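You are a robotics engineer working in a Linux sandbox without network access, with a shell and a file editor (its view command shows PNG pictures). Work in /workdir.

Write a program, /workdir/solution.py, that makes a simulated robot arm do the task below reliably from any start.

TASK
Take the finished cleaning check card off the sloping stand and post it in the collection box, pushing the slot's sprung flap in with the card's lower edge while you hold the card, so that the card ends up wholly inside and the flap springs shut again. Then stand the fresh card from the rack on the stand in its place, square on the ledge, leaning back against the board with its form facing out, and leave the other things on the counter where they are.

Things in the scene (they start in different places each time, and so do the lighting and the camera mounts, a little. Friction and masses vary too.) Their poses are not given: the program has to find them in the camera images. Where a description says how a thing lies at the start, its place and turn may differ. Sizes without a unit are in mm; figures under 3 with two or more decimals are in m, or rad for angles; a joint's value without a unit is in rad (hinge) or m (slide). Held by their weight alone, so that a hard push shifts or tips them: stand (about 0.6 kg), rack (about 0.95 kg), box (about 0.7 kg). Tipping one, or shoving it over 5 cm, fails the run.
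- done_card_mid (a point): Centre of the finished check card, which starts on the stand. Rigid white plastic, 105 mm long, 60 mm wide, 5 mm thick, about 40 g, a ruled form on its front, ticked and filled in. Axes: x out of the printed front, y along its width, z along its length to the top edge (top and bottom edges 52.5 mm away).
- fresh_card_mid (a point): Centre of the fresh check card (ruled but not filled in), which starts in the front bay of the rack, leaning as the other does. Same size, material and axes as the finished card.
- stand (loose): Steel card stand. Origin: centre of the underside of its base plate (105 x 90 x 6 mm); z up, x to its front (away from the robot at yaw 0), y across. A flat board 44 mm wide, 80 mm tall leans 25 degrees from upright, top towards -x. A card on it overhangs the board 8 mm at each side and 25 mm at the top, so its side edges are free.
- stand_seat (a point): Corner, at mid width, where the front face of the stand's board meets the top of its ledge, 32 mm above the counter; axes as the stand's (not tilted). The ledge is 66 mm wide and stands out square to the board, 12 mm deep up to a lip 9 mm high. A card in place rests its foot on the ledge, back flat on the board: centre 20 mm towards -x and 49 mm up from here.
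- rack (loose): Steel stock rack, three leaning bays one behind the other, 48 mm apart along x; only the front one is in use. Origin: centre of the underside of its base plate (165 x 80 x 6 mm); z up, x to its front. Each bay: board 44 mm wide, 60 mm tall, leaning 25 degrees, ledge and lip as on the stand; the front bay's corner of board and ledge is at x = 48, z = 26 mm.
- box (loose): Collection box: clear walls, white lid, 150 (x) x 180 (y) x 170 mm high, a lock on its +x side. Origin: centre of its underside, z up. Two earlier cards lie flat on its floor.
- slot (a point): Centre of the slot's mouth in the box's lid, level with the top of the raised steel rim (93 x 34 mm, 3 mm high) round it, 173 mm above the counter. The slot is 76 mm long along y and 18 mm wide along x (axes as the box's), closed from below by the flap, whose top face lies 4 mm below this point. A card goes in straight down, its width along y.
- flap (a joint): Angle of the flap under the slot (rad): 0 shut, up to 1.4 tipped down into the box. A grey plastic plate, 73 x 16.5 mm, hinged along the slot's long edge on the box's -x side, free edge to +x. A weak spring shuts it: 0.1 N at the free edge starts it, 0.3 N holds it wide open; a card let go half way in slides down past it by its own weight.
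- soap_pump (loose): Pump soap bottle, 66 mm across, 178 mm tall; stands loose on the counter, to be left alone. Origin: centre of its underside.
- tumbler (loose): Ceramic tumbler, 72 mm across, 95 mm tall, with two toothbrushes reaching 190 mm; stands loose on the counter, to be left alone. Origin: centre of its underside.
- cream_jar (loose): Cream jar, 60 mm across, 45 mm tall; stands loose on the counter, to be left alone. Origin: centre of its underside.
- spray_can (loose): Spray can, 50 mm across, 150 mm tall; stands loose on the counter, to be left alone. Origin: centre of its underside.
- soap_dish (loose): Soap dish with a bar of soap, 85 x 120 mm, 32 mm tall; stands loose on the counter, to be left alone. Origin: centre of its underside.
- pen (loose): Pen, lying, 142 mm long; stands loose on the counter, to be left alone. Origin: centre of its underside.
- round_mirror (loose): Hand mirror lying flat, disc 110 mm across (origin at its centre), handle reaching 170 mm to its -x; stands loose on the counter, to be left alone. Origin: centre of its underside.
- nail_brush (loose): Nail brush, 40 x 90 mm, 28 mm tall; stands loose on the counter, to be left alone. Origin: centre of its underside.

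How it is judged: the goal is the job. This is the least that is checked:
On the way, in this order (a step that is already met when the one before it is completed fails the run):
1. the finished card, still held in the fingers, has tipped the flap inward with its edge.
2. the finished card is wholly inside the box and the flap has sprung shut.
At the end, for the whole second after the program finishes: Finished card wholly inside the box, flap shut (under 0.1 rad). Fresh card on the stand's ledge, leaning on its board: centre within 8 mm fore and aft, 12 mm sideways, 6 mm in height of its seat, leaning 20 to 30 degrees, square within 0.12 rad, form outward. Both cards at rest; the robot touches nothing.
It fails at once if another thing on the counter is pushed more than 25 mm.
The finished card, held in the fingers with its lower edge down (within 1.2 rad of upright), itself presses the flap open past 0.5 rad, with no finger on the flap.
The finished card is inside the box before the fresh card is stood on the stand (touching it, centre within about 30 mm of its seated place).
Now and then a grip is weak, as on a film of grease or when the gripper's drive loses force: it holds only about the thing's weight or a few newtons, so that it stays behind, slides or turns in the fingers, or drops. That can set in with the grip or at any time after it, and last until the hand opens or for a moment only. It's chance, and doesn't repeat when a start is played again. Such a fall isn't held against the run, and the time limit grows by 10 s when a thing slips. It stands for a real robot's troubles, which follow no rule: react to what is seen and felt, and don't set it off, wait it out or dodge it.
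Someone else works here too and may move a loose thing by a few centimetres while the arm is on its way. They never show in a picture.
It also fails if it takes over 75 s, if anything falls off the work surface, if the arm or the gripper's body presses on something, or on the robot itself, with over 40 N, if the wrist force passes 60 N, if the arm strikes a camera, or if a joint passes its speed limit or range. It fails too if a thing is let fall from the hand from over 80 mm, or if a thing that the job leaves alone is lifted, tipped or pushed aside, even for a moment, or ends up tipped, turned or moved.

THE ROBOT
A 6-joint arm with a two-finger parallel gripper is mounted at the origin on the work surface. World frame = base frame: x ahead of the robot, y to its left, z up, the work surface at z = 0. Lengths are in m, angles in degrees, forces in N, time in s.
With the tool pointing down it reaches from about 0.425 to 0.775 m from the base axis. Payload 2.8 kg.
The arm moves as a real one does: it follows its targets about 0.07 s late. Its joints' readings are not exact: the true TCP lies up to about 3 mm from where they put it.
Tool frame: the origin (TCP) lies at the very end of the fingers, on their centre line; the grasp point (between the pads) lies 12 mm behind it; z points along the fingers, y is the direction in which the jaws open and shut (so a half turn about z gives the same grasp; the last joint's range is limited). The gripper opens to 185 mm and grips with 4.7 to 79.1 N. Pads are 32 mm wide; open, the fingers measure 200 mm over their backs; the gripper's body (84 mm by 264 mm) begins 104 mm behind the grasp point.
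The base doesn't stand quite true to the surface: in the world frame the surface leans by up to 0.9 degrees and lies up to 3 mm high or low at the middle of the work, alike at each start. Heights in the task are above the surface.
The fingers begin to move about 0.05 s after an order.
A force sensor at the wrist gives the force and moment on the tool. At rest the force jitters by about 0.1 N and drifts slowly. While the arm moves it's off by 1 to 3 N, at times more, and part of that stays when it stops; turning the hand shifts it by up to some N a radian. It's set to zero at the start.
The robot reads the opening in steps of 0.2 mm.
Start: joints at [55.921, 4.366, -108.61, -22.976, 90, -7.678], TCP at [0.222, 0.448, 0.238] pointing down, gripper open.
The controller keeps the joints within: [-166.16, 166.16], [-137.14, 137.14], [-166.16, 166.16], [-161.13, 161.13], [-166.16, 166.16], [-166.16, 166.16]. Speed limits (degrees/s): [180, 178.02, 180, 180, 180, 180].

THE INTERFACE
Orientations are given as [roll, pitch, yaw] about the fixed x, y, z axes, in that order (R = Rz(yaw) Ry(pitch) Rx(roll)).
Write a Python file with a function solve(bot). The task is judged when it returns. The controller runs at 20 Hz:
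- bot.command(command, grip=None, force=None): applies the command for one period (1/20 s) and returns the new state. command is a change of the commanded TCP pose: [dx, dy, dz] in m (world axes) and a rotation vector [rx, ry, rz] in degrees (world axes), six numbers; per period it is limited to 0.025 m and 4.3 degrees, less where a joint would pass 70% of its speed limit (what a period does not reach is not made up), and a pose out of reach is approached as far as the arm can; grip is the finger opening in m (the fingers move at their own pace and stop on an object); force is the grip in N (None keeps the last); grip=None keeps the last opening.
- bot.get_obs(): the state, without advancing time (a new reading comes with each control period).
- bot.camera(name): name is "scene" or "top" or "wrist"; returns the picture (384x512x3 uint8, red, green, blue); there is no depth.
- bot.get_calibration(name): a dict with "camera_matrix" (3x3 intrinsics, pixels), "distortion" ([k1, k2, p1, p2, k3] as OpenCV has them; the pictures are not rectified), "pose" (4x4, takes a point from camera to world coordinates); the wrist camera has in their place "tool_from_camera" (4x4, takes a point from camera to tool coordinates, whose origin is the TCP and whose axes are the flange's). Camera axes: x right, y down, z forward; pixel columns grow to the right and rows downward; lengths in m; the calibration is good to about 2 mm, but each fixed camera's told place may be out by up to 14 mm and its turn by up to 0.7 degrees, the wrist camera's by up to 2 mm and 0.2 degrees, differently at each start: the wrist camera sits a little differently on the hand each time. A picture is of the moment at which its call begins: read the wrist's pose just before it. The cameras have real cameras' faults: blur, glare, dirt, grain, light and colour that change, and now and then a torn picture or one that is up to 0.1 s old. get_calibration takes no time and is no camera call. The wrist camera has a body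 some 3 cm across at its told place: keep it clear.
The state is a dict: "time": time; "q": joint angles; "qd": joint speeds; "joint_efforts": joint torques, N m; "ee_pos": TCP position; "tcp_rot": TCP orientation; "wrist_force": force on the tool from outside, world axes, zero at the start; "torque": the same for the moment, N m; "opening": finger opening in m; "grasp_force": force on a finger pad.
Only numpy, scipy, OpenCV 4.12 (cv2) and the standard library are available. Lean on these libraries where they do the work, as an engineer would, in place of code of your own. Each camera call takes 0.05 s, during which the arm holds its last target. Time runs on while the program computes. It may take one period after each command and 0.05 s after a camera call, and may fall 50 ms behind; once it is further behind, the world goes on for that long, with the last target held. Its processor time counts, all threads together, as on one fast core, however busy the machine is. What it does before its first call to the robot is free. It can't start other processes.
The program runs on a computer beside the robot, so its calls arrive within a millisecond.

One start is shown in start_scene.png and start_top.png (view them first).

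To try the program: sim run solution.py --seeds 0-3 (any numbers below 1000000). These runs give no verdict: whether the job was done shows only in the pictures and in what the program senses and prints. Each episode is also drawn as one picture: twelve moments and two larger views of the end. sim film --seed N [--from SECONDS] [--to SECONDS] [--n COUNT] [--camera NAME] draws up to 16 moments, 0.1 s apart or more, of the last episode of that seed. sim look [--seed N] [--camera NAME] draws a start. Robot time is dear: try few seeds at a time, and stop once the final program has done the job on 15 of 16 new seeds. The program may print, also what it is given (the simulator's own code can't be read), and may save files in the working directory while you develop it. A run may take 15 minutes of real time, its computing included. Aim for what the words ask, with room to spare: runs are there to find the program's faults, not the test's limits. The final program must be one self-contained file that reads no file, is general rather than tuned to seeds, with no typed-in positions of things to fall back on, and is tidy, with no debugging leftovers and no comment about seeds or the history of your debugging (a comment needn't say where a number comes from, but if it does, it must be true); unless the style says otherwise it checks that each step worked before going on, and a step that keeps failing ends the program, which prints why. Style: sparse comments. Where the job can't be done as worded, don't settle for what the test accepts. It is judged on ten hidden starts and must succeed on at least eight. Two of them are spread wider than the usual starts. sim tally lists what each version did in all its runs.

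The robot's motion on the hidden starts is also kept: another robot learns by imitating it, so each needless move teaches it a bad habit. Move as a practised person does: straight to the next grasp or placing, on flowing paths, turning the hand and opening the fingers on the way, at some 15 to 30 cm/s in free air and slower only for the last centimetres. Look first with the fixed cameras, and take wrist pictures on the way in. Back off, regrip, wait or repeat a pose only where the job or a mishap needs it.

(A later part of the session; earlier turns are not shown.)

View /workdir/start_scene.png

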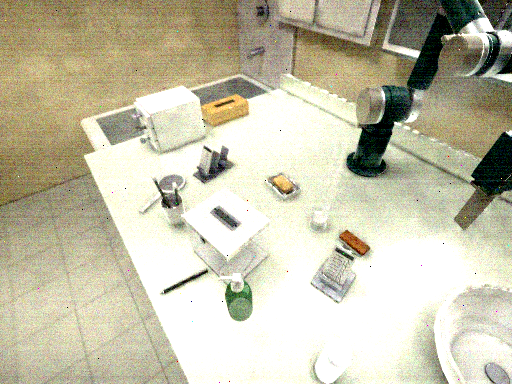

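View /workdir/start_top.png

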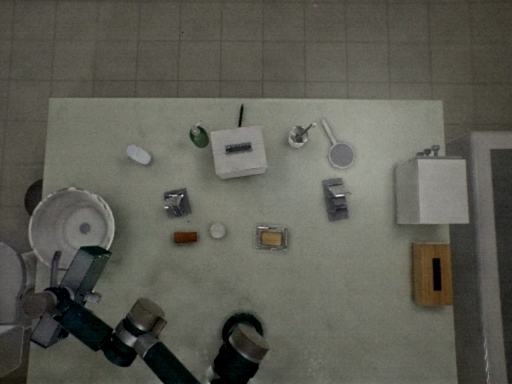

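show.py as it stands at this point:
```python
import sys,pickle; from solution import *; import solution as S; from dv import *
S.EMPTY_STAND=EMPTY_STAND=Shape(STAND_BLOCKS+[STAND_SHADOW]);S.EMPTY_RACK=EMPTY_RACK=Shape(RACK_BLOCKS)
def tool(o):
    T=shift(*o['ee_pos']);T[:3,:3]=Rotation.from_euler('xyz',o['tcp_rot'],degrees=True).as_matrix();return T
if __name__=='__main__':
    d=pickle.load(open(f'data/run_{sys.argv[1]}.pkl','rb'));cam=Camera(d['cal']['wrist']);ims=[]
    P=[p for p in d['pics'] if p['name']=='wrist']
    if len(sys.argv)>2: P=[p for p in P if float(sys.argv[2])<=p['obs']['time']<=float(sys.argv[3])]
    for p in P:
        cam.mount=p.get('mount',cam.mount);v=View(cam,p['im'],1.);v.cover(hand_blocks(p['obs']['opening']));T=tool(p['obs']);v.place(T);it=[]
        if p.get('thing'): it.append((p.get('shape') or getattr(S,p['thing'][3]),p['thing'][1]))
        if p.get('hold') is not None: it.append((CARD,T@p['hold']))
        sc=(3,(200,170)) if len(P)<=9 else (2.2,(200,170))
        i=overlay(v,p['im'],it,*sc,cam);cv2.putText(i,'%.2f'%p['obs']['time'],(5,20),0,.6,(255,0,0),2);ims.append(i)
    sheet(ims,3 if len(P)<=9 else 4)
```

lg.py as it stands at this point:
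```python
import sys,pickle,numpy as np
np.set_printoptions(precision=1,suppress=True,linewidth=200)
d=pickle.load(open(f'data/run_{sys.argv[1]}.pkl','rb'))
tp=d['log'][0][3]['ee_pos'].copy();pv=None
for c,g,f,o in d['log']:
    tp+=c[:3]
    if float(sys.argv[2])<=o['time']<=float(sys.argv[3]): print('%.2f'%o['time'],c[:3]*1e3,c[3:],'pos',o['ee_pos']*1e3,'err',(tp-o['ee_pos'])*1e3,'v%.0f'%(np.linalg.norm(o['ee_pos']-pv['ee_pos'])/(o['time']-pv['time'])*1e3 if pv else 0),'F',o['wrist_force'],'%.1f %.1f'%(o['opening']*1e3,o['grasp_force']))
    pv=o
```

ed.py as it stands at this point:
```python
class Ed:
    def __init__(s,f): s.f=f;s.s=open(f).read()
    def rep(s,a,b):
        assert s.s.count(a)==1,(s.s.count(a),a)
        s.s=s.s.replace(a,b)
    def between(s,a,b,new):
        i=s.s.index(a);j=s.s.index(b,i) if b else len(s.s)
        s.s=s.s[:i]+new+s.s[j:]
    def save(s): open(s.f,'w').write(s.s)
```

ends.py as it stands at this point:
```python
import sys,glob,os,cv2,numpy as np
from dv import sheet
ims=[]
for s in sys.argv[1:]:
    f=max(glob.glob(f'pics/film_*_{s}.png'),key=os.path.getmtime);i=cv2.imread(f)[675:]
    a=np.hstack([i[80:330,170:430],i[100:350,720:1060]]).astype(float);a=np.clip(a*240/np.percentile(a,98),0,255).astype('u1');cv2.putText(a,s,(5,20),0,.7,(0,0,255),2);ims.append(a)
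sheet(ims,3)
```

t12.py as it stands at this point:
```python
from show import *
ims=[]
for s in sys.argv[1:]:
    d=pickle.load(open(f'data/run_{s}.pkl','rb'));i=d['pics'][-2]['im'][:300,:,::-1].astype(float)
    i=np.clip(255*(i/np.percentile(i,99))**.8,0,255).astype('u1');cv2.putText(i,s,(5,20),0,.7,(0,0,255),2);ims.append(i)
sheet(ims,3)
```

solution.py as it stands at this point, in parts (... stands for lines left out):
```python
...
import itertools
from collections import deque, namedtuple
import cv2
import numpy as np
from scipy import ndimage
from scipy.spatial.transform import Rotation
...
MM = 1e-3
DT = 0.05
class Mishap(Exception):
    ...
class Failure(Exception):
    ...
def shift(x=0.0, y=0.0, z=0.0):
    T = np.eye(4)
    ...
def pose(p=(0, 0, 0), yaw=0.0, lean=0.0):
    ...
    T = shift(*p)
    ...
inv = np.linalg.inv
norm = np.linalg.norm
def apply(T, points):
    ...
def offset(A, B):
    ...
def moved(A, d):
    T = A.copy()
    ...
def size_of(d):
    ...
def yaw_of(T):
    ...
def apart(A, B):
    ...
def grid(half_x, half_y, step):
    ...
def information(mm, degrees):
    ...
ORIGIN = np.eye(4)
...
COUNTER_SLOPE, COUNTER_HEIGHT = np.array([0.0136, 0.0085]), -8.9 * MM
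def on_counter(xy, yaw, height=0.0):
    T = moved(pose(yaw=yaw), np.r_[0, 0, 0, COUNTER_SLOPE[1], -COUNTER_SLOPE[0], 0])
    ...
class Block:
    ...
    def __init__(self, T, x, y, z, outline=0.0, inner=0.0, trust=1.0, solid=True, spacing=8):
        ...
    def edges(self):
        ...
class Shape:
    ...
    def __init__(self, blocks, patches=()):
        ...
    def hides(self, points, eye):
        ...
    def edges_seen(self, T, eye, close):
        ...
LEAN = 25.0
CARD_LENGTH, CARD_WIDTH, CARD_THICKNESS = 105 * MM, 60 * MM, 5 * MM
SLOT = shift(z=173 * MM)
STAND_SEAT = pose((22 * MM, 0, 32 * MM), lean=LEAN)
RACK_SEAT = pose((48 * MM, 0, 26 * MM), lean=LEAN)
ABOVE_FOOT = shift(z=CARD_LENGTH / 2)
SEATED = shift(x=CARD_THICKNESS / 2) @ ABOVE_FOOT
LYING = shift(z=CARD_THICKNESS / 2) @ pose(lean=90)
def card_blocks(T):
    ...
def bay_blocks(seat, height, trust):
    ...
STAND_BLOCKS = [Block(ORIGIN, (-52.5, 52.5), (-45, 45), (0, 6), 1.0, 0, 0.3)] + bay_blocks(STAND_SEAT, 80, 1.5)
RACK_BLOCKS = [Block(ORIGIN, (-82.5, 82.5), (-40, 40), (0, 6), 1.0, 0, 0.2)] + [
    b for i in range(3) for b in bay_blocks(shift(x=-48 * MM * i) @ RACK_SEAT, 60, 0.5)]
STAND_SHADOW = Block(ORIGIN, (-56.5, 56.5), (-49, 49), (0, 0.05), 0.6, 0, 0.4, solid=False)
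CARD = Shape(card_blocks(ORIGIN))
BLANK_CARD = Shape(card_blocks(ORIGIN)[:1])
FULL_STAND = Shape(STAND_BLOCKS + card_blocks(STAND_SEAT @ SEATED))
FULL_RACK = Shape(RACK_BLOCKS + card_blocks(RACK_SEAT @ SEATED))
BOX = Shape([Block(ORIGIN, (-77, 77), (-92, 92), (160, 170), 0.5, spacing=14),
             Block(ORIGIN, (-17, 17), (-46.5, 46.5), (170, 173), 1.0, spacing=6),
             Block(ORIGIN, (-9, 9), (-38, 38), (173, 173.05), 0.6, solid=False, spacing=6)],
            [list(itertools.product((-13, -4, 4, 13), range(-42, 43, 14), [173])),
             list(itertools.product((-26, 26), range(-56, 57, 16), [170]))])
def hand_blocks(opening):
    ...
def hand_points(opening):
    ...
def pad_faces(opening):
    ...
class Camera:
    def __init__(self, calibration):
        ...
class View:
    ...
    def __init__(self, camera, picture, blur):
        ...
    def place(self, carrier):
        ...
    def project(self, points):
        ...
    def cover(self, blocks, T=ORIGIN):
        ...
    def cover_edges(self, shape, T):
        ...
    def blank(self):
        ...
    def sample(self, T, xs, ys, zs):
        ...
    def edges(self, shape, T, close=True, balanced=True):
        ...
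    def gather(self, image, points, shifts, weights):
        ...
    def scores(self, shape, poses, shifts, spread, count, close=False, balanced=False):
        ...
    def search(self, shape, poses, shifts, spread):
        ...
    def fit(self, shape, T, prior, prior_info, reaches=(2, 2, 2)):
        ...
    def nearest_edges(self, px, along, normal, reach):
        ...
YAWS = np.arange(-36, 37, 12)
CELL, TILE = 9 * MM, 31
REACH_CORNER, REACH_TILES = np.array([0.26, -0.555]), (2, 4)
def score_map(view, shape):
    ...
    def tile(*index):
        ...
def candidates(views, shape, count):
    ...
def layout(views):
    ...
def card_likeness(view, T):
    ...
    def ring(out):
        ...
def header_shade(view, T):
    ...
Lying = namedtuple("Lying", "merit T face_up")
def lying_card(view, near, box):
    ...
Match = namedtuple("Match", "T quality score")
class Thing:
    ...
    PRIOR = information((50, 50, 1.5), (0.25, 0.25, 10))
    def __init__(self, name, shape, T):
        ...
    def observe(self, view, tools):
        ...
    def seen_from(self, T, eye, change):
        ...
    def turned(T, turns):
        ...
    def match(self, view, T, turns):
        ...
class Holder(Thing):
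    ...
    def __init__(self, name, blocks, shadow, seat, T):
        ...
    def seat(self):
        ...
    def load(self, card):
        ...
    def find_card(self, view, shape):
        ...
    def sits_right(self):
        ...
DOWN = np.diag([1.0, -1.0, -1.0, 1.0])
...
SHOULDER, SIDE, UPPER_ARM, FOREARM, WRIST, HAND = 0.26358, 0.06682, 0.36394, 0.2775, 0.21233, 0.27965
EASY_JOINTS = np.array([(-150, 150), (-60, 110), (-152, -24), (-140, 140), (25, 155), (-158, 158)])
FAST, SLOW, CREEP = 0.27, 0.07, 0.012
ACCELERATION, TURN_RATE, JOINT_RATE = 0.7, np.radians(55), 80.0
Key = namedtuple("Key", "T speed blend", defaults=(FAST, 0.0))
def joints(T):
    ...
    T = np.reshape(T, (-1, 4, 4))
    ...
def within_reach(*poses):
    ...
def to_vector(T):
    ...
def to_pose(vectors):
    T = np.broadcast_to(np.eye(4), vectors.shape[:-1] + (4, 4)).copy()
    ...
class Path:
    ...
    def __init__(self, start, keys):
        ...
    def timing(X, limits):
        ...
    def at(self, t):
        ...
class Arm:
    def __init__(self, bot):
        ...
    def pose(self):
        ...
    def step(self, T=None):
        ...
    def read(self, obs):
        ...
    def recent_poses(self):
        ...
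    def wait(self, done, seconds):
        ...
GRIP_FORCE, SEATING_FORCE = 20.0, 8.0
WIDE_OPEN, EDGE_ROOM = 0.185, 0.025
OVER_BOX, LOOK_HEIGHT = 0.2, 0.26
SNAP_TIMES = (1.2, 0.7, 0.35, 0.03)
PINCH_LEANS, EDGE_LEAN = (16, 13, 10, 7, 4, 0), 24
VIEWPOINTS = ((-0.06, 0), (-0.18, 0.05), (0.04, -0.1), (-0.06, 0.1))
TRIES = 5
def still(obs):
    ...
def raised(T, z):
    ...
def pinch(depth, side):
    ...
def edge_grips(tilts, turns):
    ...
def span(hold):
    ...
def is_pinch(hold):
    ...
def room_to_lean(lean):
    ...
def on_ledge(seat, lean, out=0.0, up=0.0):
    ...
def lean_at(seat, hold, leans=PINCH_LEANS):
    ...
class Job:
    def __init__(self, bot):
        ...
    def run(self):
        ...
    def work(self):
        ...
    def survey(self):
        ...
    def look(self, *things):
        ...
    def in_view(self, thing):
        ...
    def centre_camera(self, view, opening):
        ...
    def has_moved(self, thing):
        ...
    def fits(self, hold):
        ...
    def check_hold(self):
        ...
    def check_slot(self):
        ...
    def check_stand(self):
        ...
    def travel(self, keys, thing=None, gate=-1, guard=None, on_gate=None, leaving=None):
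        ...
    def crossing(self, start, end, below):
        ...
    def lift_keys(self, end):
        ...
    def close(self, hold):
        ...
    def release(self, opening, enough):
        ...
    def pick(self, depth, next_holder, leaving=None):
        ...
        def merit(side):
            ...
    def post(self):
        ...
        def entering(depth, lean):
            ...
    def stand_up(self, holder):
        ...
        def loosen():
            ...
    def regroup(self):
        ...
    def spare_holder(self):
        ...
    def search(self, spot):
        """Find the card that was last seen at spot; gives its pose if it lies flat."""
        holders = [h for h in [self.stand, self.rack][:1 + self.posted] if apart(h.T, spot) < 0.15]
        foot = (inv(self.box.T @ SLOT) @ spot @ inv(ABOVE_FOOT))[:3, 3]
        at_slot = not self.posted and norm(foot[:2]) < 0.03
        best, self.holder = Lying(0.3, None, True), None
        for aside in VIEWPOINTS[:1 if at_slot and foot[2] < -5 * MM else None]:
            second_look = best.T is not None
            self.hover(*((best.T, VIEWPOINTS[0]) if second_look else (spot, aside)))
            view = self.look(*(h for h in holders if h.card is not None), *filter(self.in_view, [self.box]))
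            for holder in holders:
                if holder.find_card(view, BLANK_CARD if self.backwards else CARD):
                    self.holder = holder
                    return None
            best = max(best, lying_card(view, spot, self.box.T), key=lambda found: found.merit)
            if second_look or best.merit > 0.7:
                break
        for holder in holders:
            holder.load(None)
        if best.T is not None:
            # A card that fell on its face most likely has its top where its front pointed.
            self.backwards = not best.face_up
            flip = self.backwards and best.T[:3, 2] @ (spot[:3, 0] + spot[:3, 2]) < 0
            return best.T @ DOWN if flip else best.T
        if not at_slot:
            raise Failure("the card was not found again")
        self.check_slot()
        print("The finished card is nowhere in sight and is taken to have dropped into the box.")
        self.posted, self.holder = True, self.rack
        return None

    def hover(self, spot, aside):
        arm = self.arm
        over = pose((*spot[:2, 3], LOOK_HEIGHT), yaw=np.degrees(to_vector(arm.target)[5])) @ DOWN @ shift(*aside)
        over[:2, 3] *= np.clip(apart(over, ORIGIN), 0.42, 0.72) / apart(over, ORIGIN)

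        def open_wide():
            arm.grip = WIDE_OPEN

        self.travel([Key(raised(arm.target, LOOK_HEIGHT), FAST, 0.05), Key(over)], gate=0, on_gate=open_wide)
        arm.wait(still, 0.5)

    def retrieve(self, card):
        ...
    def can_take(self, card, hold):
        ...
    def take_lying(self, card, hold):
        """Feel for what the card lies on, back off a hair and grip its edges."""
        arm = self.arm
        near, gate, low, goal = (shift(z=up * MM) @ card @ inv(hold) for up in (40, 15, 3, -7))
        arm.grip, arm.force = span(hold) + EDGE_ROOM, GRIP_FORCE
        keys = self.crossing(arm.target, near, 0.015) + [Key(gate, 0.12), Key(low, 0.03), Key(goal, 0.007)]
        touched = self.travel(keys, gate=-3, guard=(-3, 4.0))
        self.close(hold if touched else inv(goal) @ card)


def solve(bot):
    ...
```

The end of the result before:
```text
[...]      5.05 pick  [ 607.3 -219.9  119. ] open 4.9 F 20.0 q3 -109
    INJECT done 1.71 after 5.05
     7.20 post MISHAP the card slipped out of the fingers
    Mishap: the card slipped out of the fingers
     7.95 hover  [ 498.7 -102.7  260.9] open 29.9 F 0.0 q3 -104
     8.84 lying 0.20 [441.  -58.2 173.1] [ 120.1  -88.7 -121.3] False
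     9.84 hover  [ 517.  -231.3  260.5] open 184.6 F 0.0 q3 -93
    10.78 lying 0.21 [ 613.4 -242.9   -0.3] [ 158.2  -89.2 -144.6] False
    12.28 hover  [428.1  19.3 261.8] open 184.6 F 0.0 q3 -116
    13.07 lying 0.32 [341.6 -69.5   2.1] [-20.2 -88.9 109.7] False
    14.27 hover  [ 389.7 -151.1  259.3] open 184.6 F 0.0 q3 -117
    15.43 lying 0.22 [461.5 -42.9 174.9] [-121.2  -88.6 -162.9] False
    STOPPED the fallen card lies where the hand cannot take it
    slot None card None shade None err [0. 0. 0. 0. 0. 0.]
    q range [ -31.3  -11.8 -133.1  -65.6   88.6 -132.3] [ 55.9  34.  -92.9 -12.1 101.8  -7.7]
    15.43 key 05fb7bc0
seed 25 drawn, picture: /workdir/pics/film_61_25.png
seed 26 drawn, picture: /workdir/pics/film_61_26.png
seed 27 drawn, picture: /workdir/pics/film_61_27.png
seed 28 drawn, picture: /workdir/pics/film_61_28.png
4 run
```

```bash
cd /workdir && python3 - <<'E'
from show import *
ims=[]
for s,t0,t1 in((27,7,16),(28,7,16)):
    d=pickle.load(open(f'data/run_{s}.pkl','rb'))
    for p in [p for p in d['pics'] if t0<p['obs']['time']<t1 and p['obs']['opening']>.02][:4]:
        i=p['im'][:,:,::-1].astype(float);i=np.clip(i*250/np.percentile(i,99),0,255).astype('u1').copy();cv2.putText(i,'%d %.1f'%(s,p['obs']['time']),(5,20),0,.7,(0,0,255),2);ims.append(i)
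sheet(ims,4)
E
python3 lg.py 25 11.5 13.6 | cut -c1-150; python3 lg.py 26 9.0 10.2 | cut -c1-150
```

View /workdir/v.png

```text
11.53 [ 0.   0.  -0.4] [-0. -0.  0.] pos [ 477.6 -308.9   -3.1] err [-0.4 -0.3 -1.3] v13 F [-0.  -0.1  0.4] 85.1 0.0
11.58 [ 0.   0.  -0.4] [-0. -0.  0.] pos [ 477.6 -308.9   -3.5] err [-0.4 -0.3 -1.2] v7 F [-0.1 -0.1  0.3] 85.1 0.0
11.63 [ 0.   0.  -0.4] [-0. -0.  0.] pos [ 477.7 -308.9   -3.7] err [-0.4 -0.2 -1.4] v5 F [-0.  -0.   0.6] 85.1 0.0
11.68 [ 0.   0.  -0.4] [-0. -0.  0.] pos [ 477.8 -308.9   -4. ] err [-0.5 -0.2 -1.5] v5 F [0.2 0.1 0.5] 85.1 0.0
11.73 [ 0.   0.  -0.4] [-0. -0.  0.] pos [ 477.7 -308.9   -4.3] err [-0.5 -0.2 -1.5] v7 F [ 0.5 -0.1  0.5] 85.1 0.0
11.78 [ 0.   0.  -0.4] [-0. -0.  0.] pos [ 477.7 -308.9   -4.6] err [-0.4 -0.2 -1.5] v7 F [-0.5  0.2  2.3] 85.1 1.2
11.83 [ 0.   0.  -0.4] [-0. -0.  0.] pos [ 477.8 -309.    -4.8] err [-0.5 -0.2 -1.7] v4 F [-8.   4.8 12.5] 84.9 6.1
11.88 [0.5 0.2 2.2] [ 0.1 -0.   0. ] pos [ 477.8 -309.    -4.8] err [-0.  -0.   0.6] v1 F [-9.8  5.6 16. ] 84.9 7.7
11.93 [0. 0. 0.] [0. 0. 0.] pos [ 477.8 -309.    -4.8] err [-0.  -0.   0.5] v1 F [-7.3  3.6  8.9] 84.9 4.3
11.98 [0. 0. 0.] [0. 0. 0.] pos [ 478.2 -308.6   -4.7] err [-0.4 -0.4  0.4] v10 F [0.2 0.3 2.9] 81.0 1.7
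12.03 [0. 0. 0.] [0. 0. 0.] pos [ 478.2 -308.6   -4.7] err [-0.4 -0.4  0.5] v1 F [ 0.5 -0.1  4.1] 73.5 1.7
12.08 [0. 0. 0.] [0. 0. 0.] pos [ 478.2 -308.5   -4.8] err [-0.3 -0.5  0.5] v2 F [1.  0.3 7.9] 64.7 4.0
12.13 [0. 0. 0.] [0. 0. 0.] pos [ 478.1 -308.5   -4.7] err [-0.3 -0.5  0.5] v1 F [ 1.2 -0.3  6. ] 59.7 20.0
12.18 [0. 0. 0.] [0. 0. 0.] pos [ 478.1 -308.5   -4.7] err [-0.2 -0.5  0.5] v1 F [ 1.9 -0.9  5. ] 59.7 20.1
12.23 [0.  0.  0.2] [-0. -0.  0.] pos [ 478.1 -308.5   -4.7] err [-0.3 -0.5  0.7] v0 F [ 1.8 -0.9  5.1] 59.7 20.2
12.28 [0.  0.  1.1] [-0.  0.  0.] pos [ 477.9 -308.4   -4.7] err [-0.1 -0.6  1.7] v4 F [ 3.  -2.4  3.4] 59.7 21.1
12.33 [0.  0.  2.1] [-0. -0.  0.] pos [ 477.3 -307.8   -4.5] err [ 0.6 -1.2  3.7] v18 F [ 0.5 -0.9  0.3] 59.7 20.2
12.38 [0.  0.  2.7] [-0. -0.  0.] pos [ 476.4 -307.1   -3.7] err [ 1.4 -1.9  5.5] v28 F [-0.1  0.1 -1.5] 59.7 20.0
12.43 [0.  0.  2.9] [-0. -0.  0.] pos [ 476.1 -306.9   -1.3] err [ 1.7 -2.1  6. ] v48 F [ 0.1  0.3 -1.1] 59.7 20.0
12.48 [0.  0.  3.5] [-0. -0.  0.] pos [ 476.1 -306.8    1.9] err [ 1.8 -2.2  6.3] v65 F [-0.  -0.4 -0.3] 59.7 20.0
12.53 [0.  0.  4.9] [-0. -0.  0.] pos [ 475.9 -306.7    5.6] err [ 1.9 -2.3  7.6] v73 F [-0.5  0.1 -0.4] 59.7 20.0
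12.58 [0.  0.  6.6] [-0. -0.  0.] pos [ 475.9 -306.7   10.2] err [ 1.9 -2.3  9.5] v93 F [-0.3 -0.4 -1. ] 59.7 20.0
12.63 [0.  0.  8.4] [-0. -0.  0.] pos [ 476.  -306.7   16.3] err [ 1.9 -2.3 11.8] v122 F [-0.5 -0.1 -1.3] 59.7 20.0
12.68 [-0.   0.  10.1] [-0.  0. -0.] pos [ 475.9 -306.7   24. ] err [ 1.9 -2.3 14.3] v153 F [-0.1 -0.1 -1.5] 59.7 20.0
12.73 [-0.   0.1 11.8] [-0.  0. -0.] pos [ 475.8 -306.6   33.4] err [ 2.  -2.3 16.7] v188 F [ 0.3 -0.  -1.4] 59.7 20.0
12.78 [-0.   0.4 12.9] [-0.  0. -0.] pos [ 475.7 -306.5   44.6] err [ 2.  -1.9 18.4] v224 F [ 0.8 -0.1 -1.2] 59.7 20.0
12.83 [-0.1  1.1 13.4] [-0.   0.  -0.1] pos [ 475.8 -306.5   57.4] err [ 1.9 -0.9 19. ] v256 F [ 1.3 -0.2 -1.1] 59.7 20.0
12.88 [-0.2  1.8 13.4] [-0.   0.  -0.1] pos [ 475.7 -306.5   71.2] err [ 1.8  0.9 18.5] v276 F [ 0.2 -0.9  0.3] 59.7 20.0
12.93 [-0.2  2.8 13.2] [-0.   0.  -0.2] pos [ 475.5 -306.1   85.3] err [ 1.8  3.3 17.6] v281 F [-0.8 -0.5 -0. ] 59.7 20.0
12.98 [-0.3  3.8 12.9] [-0.   0.  -0.3] pos [ 475.2 -304.4   99.1] err [ 1.8  5.4 16.8] v278 F [-0.3 -1.  -0.4] 59.7 20.0
13.03 [-0.4  4.9 12.5] [-0.   0.  -0.3] pos [ 475.  -301.3  112.4] err [ 1.7  7.2 16. ] v273 F [-0.4 -1.   0.2] 59.7 20.0
13.08 [-0.5  6.2 11.9] [-0.   0.  -0.4] pos [ 474.6 -296.9  125.1] err [ 1.5  9.1 15.1] v270 F [-0.9 -0.7  0.5] 59.7 20.0
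13.13 [-0.6  7.5 11.1] [-0.   0.  -0.5] pos [ 474.2 -291.2  137.3] err [ 1.3 10.9 14. ] v269 F [-0.7 -1.4 -0.6] 59.7 20.0
13.18 [-0.7  8.8 10.1] [-0.   0.  -0.6] pos [ 473.8 -284.2  148.8] err [ 1.  12.7 12.6] v269 F [-0.  -0.   0.2] 59.7 20.0
13.23 [-0.8 10.   8.9] [-0.   0.  -0.7] pos [ 473.3 -275.9  159.3] err [ 0.6 14.3 11. ] v269 F [-0.9  0.3  0.3] 59.7 20.0
13.28 [-0.9 11.   7.6] [-0.   0.  -0.8] pos [ 473.6 -266.9  169.8] err [-0.5 16.4  8.1] v275 F [ 0.2 -0.3 -0.2] 59.7 20.0
13.33 [-1.  11.8  6.3] [-0.   0.  -0.8] pos [ 474.3 -257.2  179.6] err [-2.2 18.4  4.6] v277 F [ 0.1 -1.2  1.9] 59.7 20.0
13.38 [-1.  12.4  5. ] [-0.   0.  -0.9] pos [ 474.1 -246.   187.2] err [-3.  19.5  1.9] v272 F [-0.2 -0.9  1.8] 59.7 20.0
13.43 [-1.  12.8  3.8] [-0.1 -0.  -0.9] pos [ 473.3 -233.6  192.8] err [-3.3 19.9  0.2] v272 F [ 0.1 -0.6  1.6] 59.7 20.0
13.48 [-1.1 13.   2.8] [-0.1 -0.  -0.9] pos [ 472.3 -220.6  196.8] err [-3.3 20.  -1. ] v273 F [-0.3 -0.5  1.1] 59.7 20.0
13.53 [-1.1 13.2  1.9] [-0.1 -0.  -0.9] pos [ 471.2 -207.3  199.7] err [-3.3 19.9 -2.1] v273 F [-0.3  0.1  0.6] 59.7 20.0
13.58 [-1.1 13.2  1.1] [-0.1 -0.  -0.9] pos [ 470.1 -194.   201.7] err [-3.3 19.8 -3. ] v270 F [-0.5 -0.6  0.3] 59.7 20.0
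9.04 [ 0.   0.  -4.2] [-0.  0.  0.] pos [631.  274.8  22.7] err [-1.7  1.2 -6.8] v127 F [-0.   0.5 -0.4] 85.1 0.0
9.09 [ 0.   0.  -2.7] [-0.  0.  0.] pos [630.1 275.1  17.3] err [-0.9  1.  -4.1] v110 F [ 0.   0.1 -1.1] 85.1 0.0
9.14 [ 0.   0.  -1.8] [-0.  0.  0.] pos [629.5 275.4  13.4] err [-0.2  0.7 -1.9] v79 F [-0.4  0.2 -1.3] 85.1 0.0
9.19 [ 0.   0.  -1.5] [-0.  0.  0.] pos [629.2 275.7  11.2] err [ 0.   0.3 -1.3] v43 F [-0.1  0.4 -1.3] 85.1 0.0
9.24 [ 0.   0.  -1.5] [-0.  0.  0.] pos [629.5 276.1  10.3] err [-0.3 -0.  -1.9] v21 F [-0.1  0.  -0.1] 85.1 0.0
9.29 [ 0.   0.  -1.5] [-0.  0.  0.] pos [629.9 276.4   9.7] err [-0.7 -0.3 -2.8] v16 F [ 0.   0.1 -0. ] 85.1 0.0
9.34 [ 0.   0.  -1.5] [-0.  0.  0.] pos [630.2 276.6   8.8] err [-0.9 -0.5 -3.4] v18 F [ 0.1 -0.2  0.1] 85.1 0.0
9.39 [ 0.   0.  -1.5] [-0.  0.  0.] pos [630.2 276.7   7.5] err [-0.9 -0.6 -3.6] v26 F [-0.3 -0.1  0.4] 85.1 0.0
9.44 [ 0.   0.  -1.3] [-0.  0.  0.] pos [630.  276.7   5.9] err [-0.8 -0.6 -3.4] v32 F [ 0.  -0.2  0.2] 85.1 0.0
9.49 [ 0.   0.  -1.1] [-0.  0.  0.] pos [629.8 276.7   4.3] err [-0.6 -0.6 -2.8] v34 F [0.2 0.2 0. ] 85.1 0.0
9.54 [ 0.   0.  -0.7] [-0.  0.  0.] pos [629.6 276.6   2.8] err [-0.4 -0.5 -1.9] v30 F [-0.3  0.2 -0.2] 85.1 0.0
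9.59 [ 0.   0.  -0.5] [-0.  0.  0.] pos [629.6 276.6   1.9] err [-0.3 -0.5 -1.6] v16 F [-10.5  -3.3  12.9] 85.1 5.7
9.64 [0.3 0.5 2.1] [ 0.  -0.1  0. ] pos [629.6 276.6   1.9] err [-0.  -0.   0.5] v1 F [-15.9  -7.2  19.7] 85.1 9.4
9.69 [0. 0. 0.] [0. 0. 0.] pos [629.6 276.6   1.9] err [-0.  -0.   0.5] v0 F [-14.8  -8.3  20.4] 85.1 10.1
9.74 [0. 0. 0.] [0. 0. 0.] pos [629.9 276.7   2. ] err [-0.3 -0.1  0.4] v6 F [ 1.1 -2.4  3.7] 81.0 1.5
9.79 [0. 0. 0.] [0. 0. 0.] pos [629.9 276.7   2. ] err [-0.3 -0.1  0.4] v0 F [ 0.8 -2.9  3.7] 73.5 2.0
9.84 [0. 0. 0.] [0. 0. 0.] pos [629.9 276.7   2. ] err [-0.3 -0.1  0.4] v0 F [ 1.1 -3.2  3.2] 64.7 1.7
9.89 [0. 0. 0.] [0. 0. 0.] pos [629.9 276.7   2. ] err [-0.3 -0.2  0.4] v0 F [ 0.7 -2.3  3.5] 59.7 20.2
9.94 [0. 0. 0.] [0. 0. 0.] pos [629.9 276.7   2. ] err [-0.3 -0.1  0.4] v1 F [ 0.6 -2.3  3.5] 59.7 20.1
9.99 [0.  0.  0.2] [ 0.  0. -0.] pos [629.9 276.7   2. ] err [-0.3 -0.2  0.7] v0 F [ 0.7 -2.4  3.4] 59.7 20.1
10.04 [0.  0.  1.1] [-0.  0. -0.] pos [629.8 276.7   2. ] err [-0.3 -0.2  1.7] v0 F [ 1.2 -2.   2.3] 59.7 20.0
10.09 [0.  0.  2.1] [-0.  0. -0.] pos [629.8 276.9   2.5] err [-0.2 -0.3  3.4] v10 F [ 0.5  0.1 -1. ] 59.7 20.0
10.14 [0.  0.  2.7] [-0.  0. -0.] pos [629.5 277.1   3.7] err [ 0.1 -0.5  4.8] v27 F [-0.  -0.  -1.2] 59.7 20.0
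10.19 [0.  0.  2.9] [-0.  0. -0.] pos [629.  277.1   6.1] err [ 0.5 -0.5  5.3] v47 F [ 0.1 -0.5 -1. ] 59.7 20.0
```

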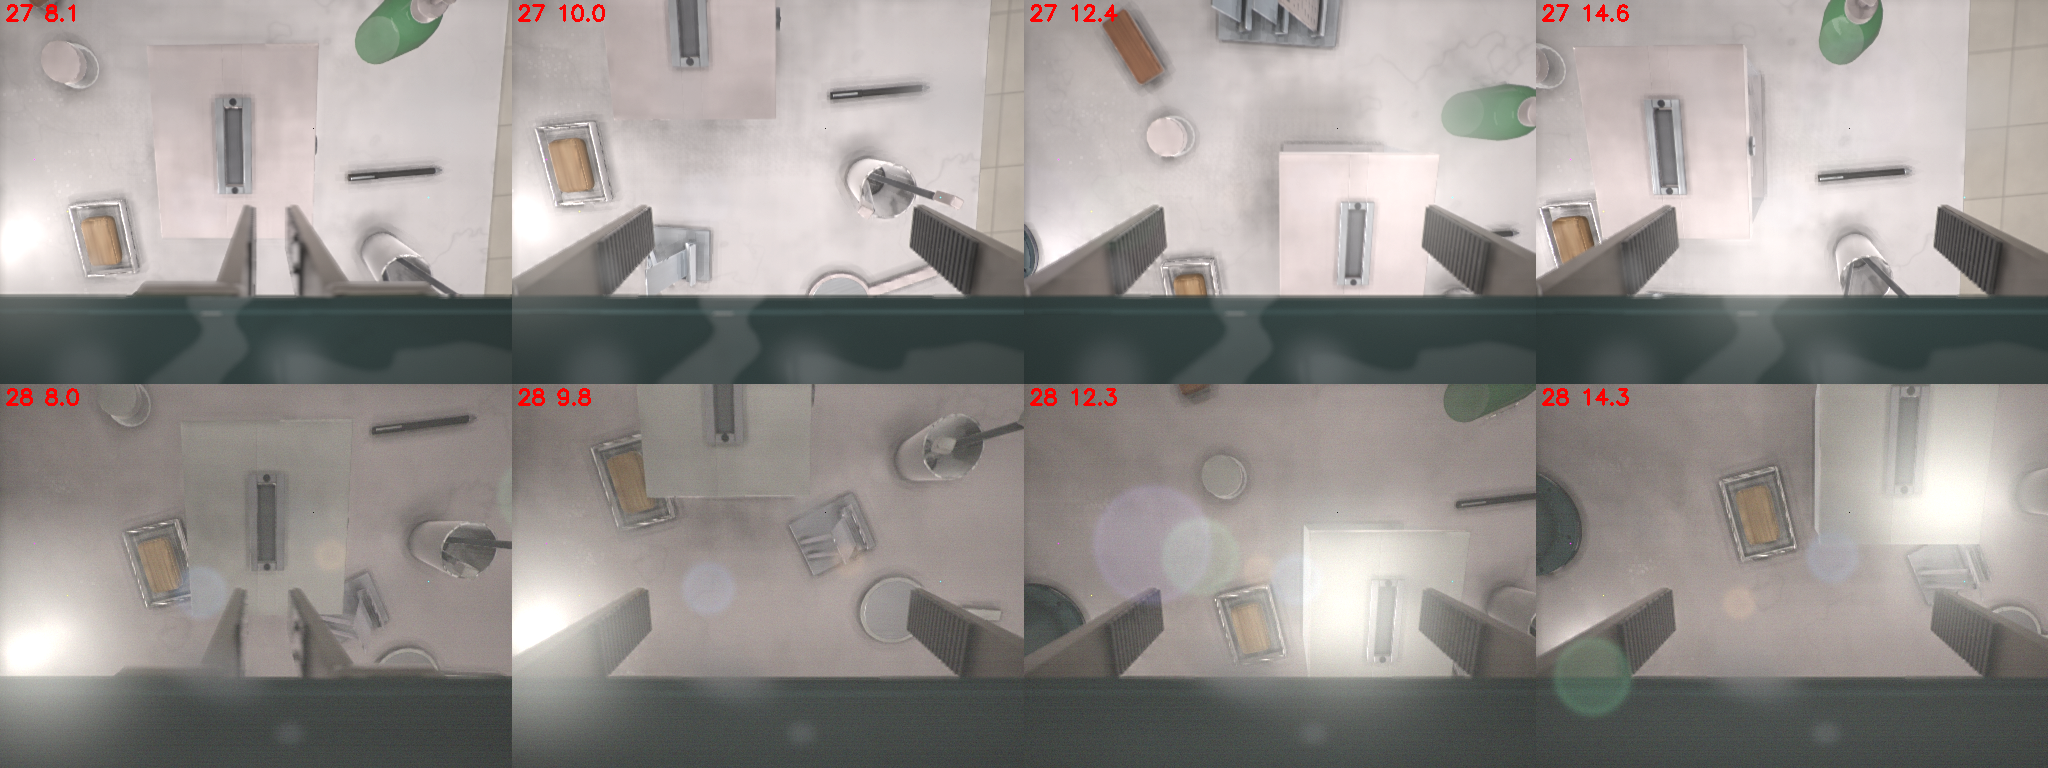

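```bash
cd /workdir && python3 lg.py 25 13.55 14 | cut -c1-150; cat > e15.py <<'E'
from ed import Ed
e=Ed('solution.py')
e.between("        best, self.holder = Lying(","        if not at_slot:",'''        self.holder = None
        for aside in VIEWPOINTS[:1 if at_slot and foot[2] < -5 * MM else None]:
            self.hover(spot, aside)
            view = self.look(*(h for h in holders if h.card is not None), *filter(self.in_view, [self.box]))
            for holder in holders:
                if holder.find_card(view, BLANK_CARD if self.backwards else CARD):
                    self.holder = holder
                    return None
            found = self.make_sure(lying_card(view, spot, self.box.T))
            if found:
                for holder in holders:
                    holder.load(None)
                # A card that fell on its face most likely has its top where its front pointed.
                self.backwards = not found.face_up
                flip = self.backwards and found.T[:3, 2] @ (spot[:3, 0] + spot[:3, 2]) < 0
                return found.T @ DOWN if flip else found.T
''')
e.rep('''    def hover(self, spot, aside):''','''    def make_sure(self, found):
        """A doubtful find counts only if a second look, from right above, agrees."""
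        if found.merit > 0.7:
            return found
        if found.merit > 0.3:
            self.hover(found.T, VIEWPOINTS[0])
            again = lying_card(self.look(), found.T, self.box.T)
            if again.merit > 0.35 and apart(again.T, found.T) < 0.015:
                return again
        return None

    def hover(self, spot, aside):''')
e.rep("for up in (40, 15, 3, -7))","for up in (40, 17, 5, -7))")
e.save()
E
python3 e15.py; awk 'length>120{print FILENAME":"FNR": "length}' solution.py; python3 -m pyflakes solution.py 2>&1 | head; sed -n 1,12p solution.py; wc -l solution.py; grep -n "self\.[a-z_]* = " solution.py | wc -l; for n in $(grep -oE "^[A-Z_, ]+ =" solution.py | tr -d '=' | tr ',' ' '); do c=$(grep -cw $n solution.py); [ $c -lt 2 ] && echo unused $n; done; for n in $(grep -oE "def [a-z_]+" solution.py | cut -c5-); do c=$(grep -cw $n solution.py); [ $c -lt 2 ] && echo unused $n; done
```

```text
13.58 [-1.1 13.2  1.1] [-0.1 -0.  -0.9] pos [ 470.1 -194.   201.7] err [-3.3 19.8 -3. ] v270 F [-0.5 -0.6  0.3] 59.7 20.0
13.63 [-1.1 13.   0.4] [-0.  -0.  -0.9] pos [ 468.9 -180.6  202.7] err [-3.1 19.3 -3.6] v271 F [-0.5 -0.2  0.6] 59.7 20.0
13.68 [-1.1 13.   0.1] [-0.  -0.  -0.9] pos [ 467.1 -167.   202.7] err [-2.5 18.7 -3.4] v274 F [-0.2 -0.1  0.3] 60.0 3.9
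13.73 [-1.1 13.2  0. ] [-0.  -0.  -0.9] pos [ 465.3 -153.5  202.1] err [-1.7 18.5 -2.8] v273 F [-0.9  0.5 -1.1] 59.8 2.6
13.78 [-1.1 13.4  0. ] [-0.  -0.  -0.9] pos [ 464.1 -140.2  201.7] err [-1.6 18.6 -2.5] v267 F [-0.2 -0.3  0.5] 51.2 0.0
13.83 [0.  0.  0.2] [-0. -0. -0.] pos [ 463.  -127.6  201.5] err [-0.4  6.  -2.1] v252 F [-0.3  4.8  0.5] 47.1 0.0
13.88 [0.  0.  1.1] [-0. -0.  0.] pos [ 462.1 -121.6  201.6] err [ 0.4  0.  -1.1] v121 F [-1.4  3.7 -1. ] 45.8 0.0
13.93 [0.  0.  2.6] [ 0. -0. -0.] pos [ 462.3 -121.   202.3] err [ 0.2 -0.6  0.9] v18 F [-0.6  0.7  0.5] 45.3 0.0
13.98 [ 0.  -0.   4.4] [-0.  0. -0.] pos [ 461.6 -121.1  202.7] err [ 0.9 -0.5  4.9] v15 F [-0.4 -0.4 -1.2] 45.1 0.0
"""Post the finished check card in the box, then stand the fresh card on the stand.

Things are found by fitting edge models to the pictures: roughly with the fixed cameras,
then closely with the wrist camera on each way in. Cards are pinched at their free top.
"""
import itertools
from collections import deque, namedtuple

import cv2
import numpy as np
from scipy import ndimage
from scipy.spatial.transform import Rotation
1105 solution.py
59
```

```bash
cd /workdir && echo '{"v":2}' > cfg.json; sim run solution.py --seeds 100-105 && python3 ends.py 100 101 102 103 104 105
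```

View /workdir/v.png

```text
seed 100: ran (18.34 s, 0.74 s of it while the program computed)
  peaks (forces smoothed over 0.04 s; joint_speed as a share of its limit): {'wrist_N': 4.78, 'joint_speed': 0.36}
seed 101: ran (16.73 s, 0.68 s of it while the program computed)
  peaks (forces smoothed over 0.04 s; joint_speed as a share of its limit): {'wrist_N': 9.38, 'joint_speed': 0.37}
seed 102: ran (19.37 s, 0.78 s of it while the program computed)
  peaks (forces smoothed over 0.04 s; joint_speed as a share of its limit): {'wrist_N': 6.57, 'joint_speed': 0.32}; upsets: ['box was moved 26 mm at 3.0 s']
seed 103: ran (16.27 s, 0.33 s of it while the program computed)
  peaks (forces smoothed over 0.04 s; joint_speed as a share of its limit): {'wrist_N': 6.34, 'joint_speed': 0.4}
seed 104: ran (17.06 s, 0.51 s of it while the program computed)
  peaks (forces smoothed over 0.04 s; joint_speed as a share of its limit): {'wrist_N': 8.8, 'joint_speed': 0.46}
seed 105: ran (19.02 s, 0.72 s of it while the program computed)
  peaks (forces smoothed over 0.04 s; joint_speed as a share of its limit): {'wrist_N': 5.74, 'joint_speed': 0.45}
seed 100 drawn, picture: /workdir/pics/film_67_100.png
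seed 101 drawn, picture: /workdir/pics/film_67_101.png
seed 102 drawn, picture: /workdir/pics/film_67_102.png
seed 103 drawn, picture: /workdir/pics/film_67_103.png
seed 104 drawn, picture: /workdir/pics/film_67_104.png
seed 105 drawn, picture: /workdir/pics/film_67_105.png
6 run
```

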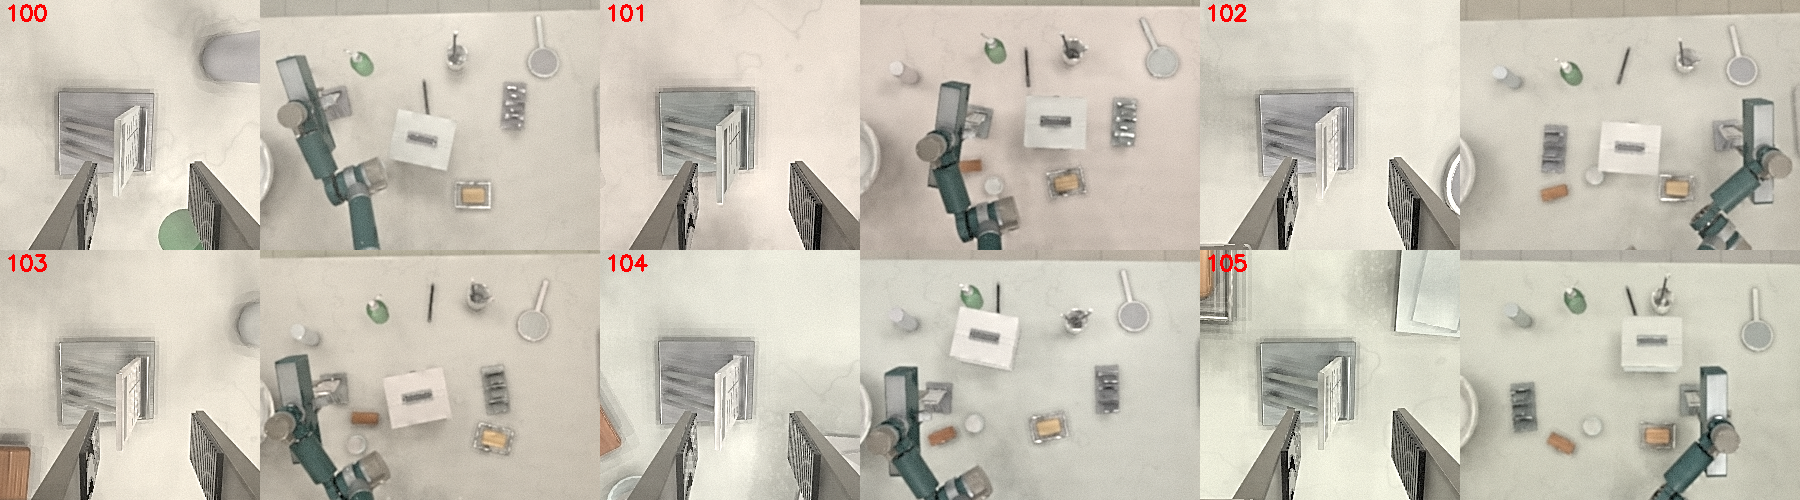

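```bash
cd /workdir && sim run solution.py --seeds 106-110 | grep -v drawn; sim run solution.py --seeds 111-115 | grep -v drawn; python3 ends.py 106 107 108 109 110 111 112 113 114 115; sim tally | tail -3
```

View /workdir/v.png

```text
seed 106: ran (17.84 s, 0.74 s of it while the program computed)
  peaks (forces smoothed over 0.04 s; joint_speed as a share of its limit): {'wrist_N': 4.56, 'joint_speed': 0.34}
seed 107: ran (18.59 s, 0.49 s of it while the program computed)
  peaks (forces smoothed over 0.04 s; joint_speed as a share of its limit): {'wrist_N': 6.41, 'joint_speed': 0.44}
seed 108: ran (18.21 s, 0.51 s of it while the program computed)
  peaks (forces smoothed over 0.04 s; joint_speed as a share of its limit): {'wrist_N': 5.31, 'joint_speed': 0.34}
seed 109: ran (17.04 s, 0.44 s of it while the program computed)
  peaks (forces smoothed over 0.04 s; joint_speed as a share of its limit): {'wrist_N': 5.86, 'joint_speed': 0.31}
seed 110: ran (17.42 s, 0.52 s of it while the program computed)
  peaks (forces smoothed over 0.04 s; joint_speed as a share of its limit): {'wrist_N': 4.71, 'joint_speed': 0.36}
5 run
seed 111: ran (17.52 s, 0.62 s of it while the program computed)
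  peaks (forces smoothed over 0.04 s; joint_speed as a share of its limit): {'wrist_N': 7.03, 'joint_speed': 0.46}
seed 112: ran (16.96 s, 0.46 s of it while the program computed)
  peaks (forces smoothed over 0.04 s; joint_speed as a share of its limit): {'wrist_N': 5.03, 'joint_speed': 0.34}
seed 113: ran (18.68 s, 0.33 s of it while the program computed)
  peaks (forces smoothed over 0.04 s; joint_speed as a share of its limit): {'wrist_N': 10.02, 'joint_speed': 0.36}
seed 114: ran (17.2 s, 0.45 s of it while the program computed)
  peaks (forces smoothed over 0.04 s; joint_speed as a share of its limit): {'wrist_N': 8.61, 'joint_speed': 0.43}
seed 115: ran (18.72 s, 0.47 s of it while the program computed)
  peaks (forces smoothed over 0.04 s; joint_speed as a share of its limit): {'wrist_N': 4.96, 'joint_speed': 0.41}
5 run
version 10, dev.py: 10 runs, on seeds 12,16-18,22-24; peak wrist force 19 N, highest fall 303 mm, largest shift of a thing to be left alone 2 mm
version 11, dev.py: 4 runs, on seeds 25-28; peak wrist force 26 N, highest fall 164 mm, largest shift of a thing to be left alone 1 mm
version 12, solution.py as it stands: 16 runs, on seeds 100-115; peak wrist force 10 N, highest fall 51 mm, largest shift of a thing to be left alone 0 mm
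```

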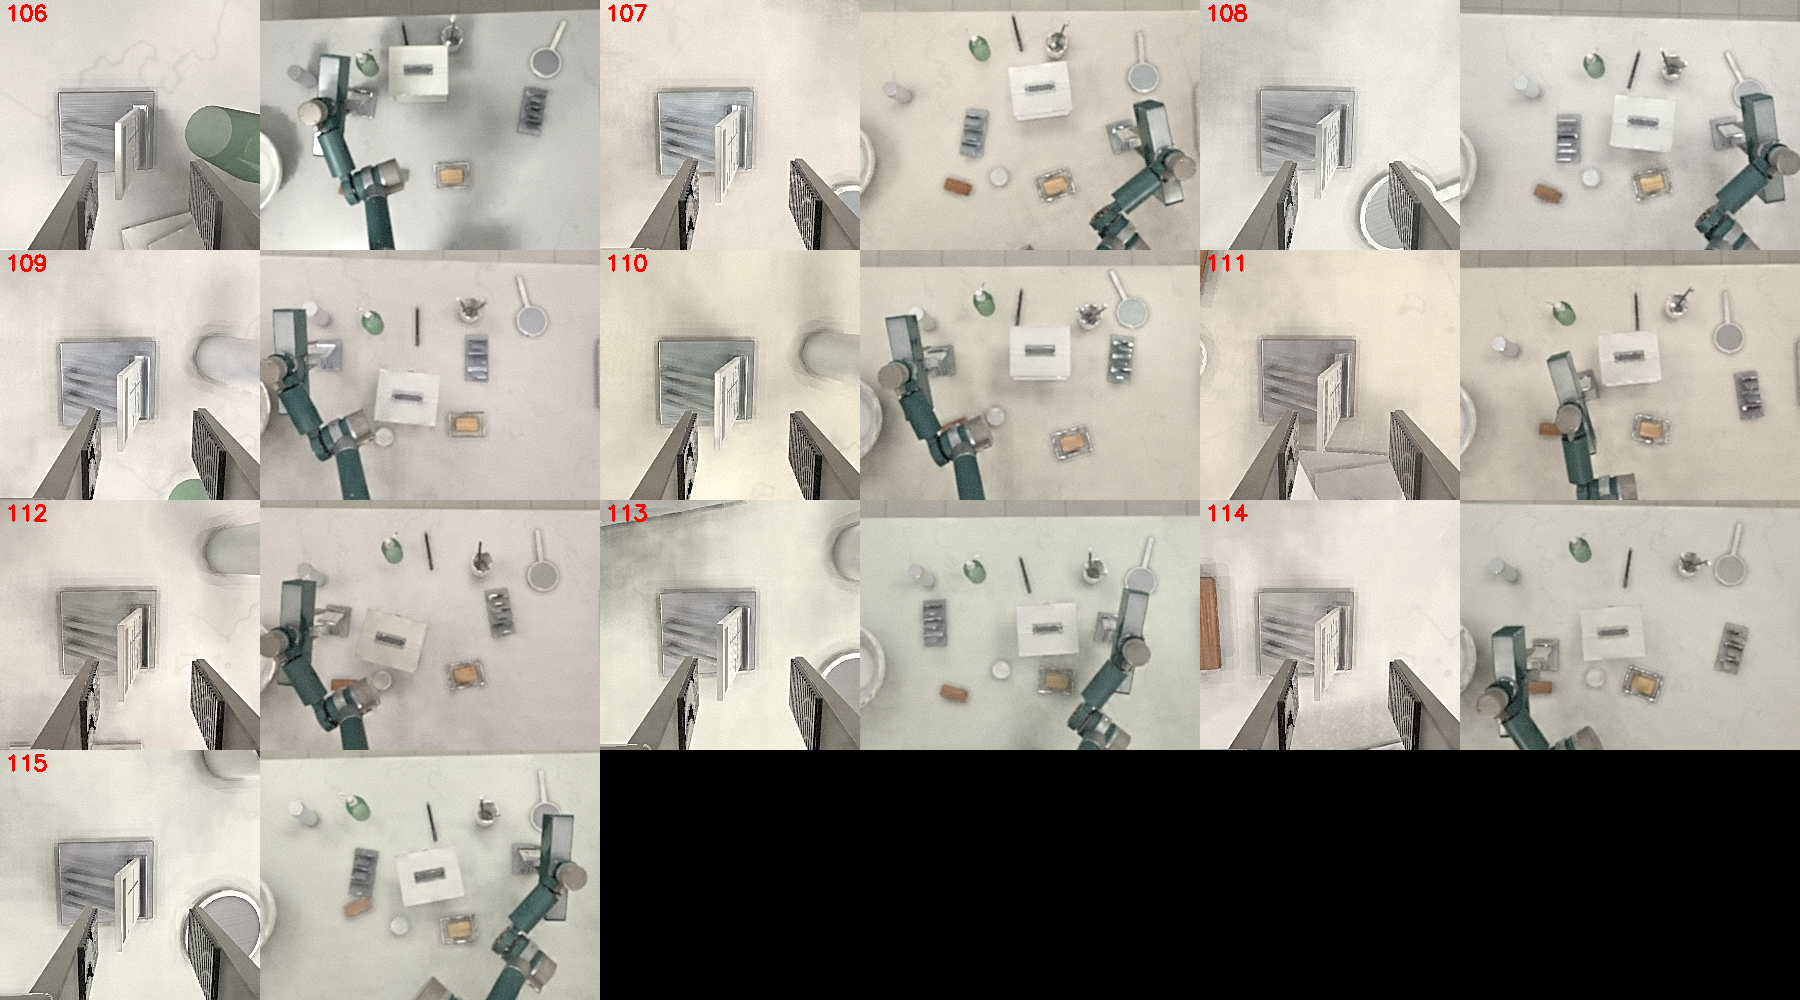

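```bash
cd /workdir && sim film --seed 110 --from 5.6 --to 8.6 --n 16 --camera wrist; cat > t24.py <<'E'
from show import *
for s,t0 in((28,7.3),(27,7.5),(26,5.2),(25,7.5),(12,14.6),(18,4.2)):
    d=pickle.load(open(f'data/run_{s}.pkl','rb'));P=[p for p in d['pics'] if p['obs']['time']>t0];before=[p for p in d['pics'] if p['obs']['time']<t0]
    class B:
        i=-1
        def get_obs(b): return P[max(b.i,0)]['obs']
        def get_calibration(b,n): return d['cal'][n]
        def camera(b,n): return P[b.i]['im']
    b=B();j=Job(b);st=d['state'];j.pad_views=4;j.cameras['wrist'].mount=P[0]['mount'];j.posted=s==12
    j.box=Thing('box',BOX,st['box']);j.stand=Holder('stand',STAND_BLOCKS,[STAND_SHADOW],STAND_SEAT,[p['thing'][1] for p in before if p.get('thing') and p['thing'][0]=='stand'][-1]);j.stand.load(None);j.rack=Holder('rack',RACK_BLOCKS,[],RACK_SEAT,st['rack'])
    def hover(*a):
        b.i=min(b.i+1,len(P)-1);j.arm.history.clear();j.arm.read(b.get_obs());j.arm.target=j.arm.pose
    j.hover=hover;o=[l[3] for l in d['log'] if l[3]['time']<t0-.1][-1]
    try: r=j.search(tool(o)@pinch(.013,90));print(s,None if r is None else (r[:3,3]*1e3).round(),'holder',j.holder and j.holder.name,'posted',j.posted,'views',b.i+1)
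    except (Failure,Mishap) as e: print(s,repr(e))
E
python3 t24.py; grep -nE "seed|debug|print\(|open\(|import " solution.py
```

```text
picture: /workdir/pics/part_5_110.png
The finished card is nowhere in sight and is taken to have dropped into the box.
28 None holder rack posted True views 4
27 Failure('the card was not found again')
26 [629. 276.   0.] holder None posted False views 1
25 [ 477. -309.   -4.] holder None posted False views 1
12 [ 450. -449.   -3.] holder None posted True views 2
18 None holder stand posted False views 1
6:import itertools
7:from collections import deque, namedtuple
9:import cv2
10:import numpy as np
11:from scipy import ndimage
12:from scipy.spatial.transform import Rotation
738:                print(f"Mishap: {mishap}")
1032:        print("The finished card is nowhere in sight and is taken to have dropped into the box.")
1105:        print(f"Stopped: {reason}")
```

View /workdir/pics/part_5_110.png

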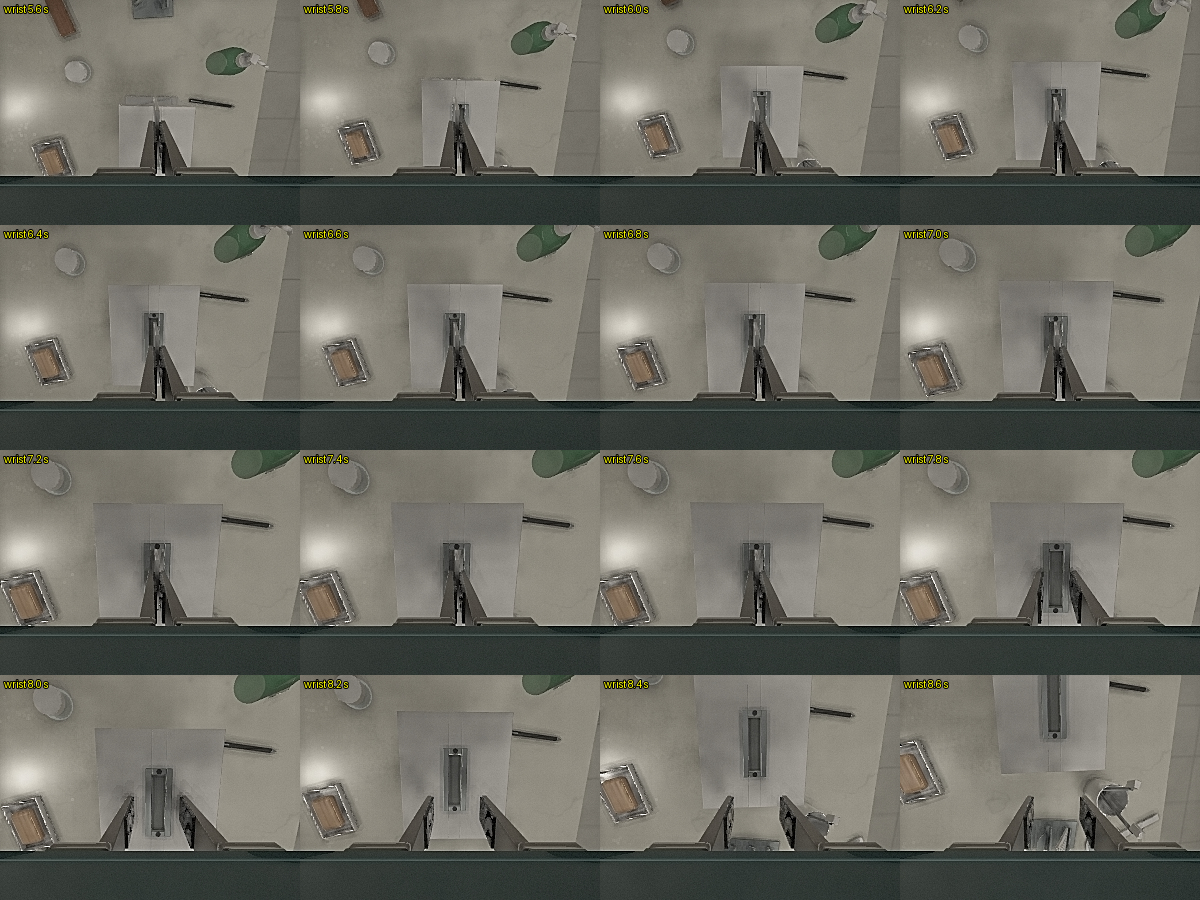

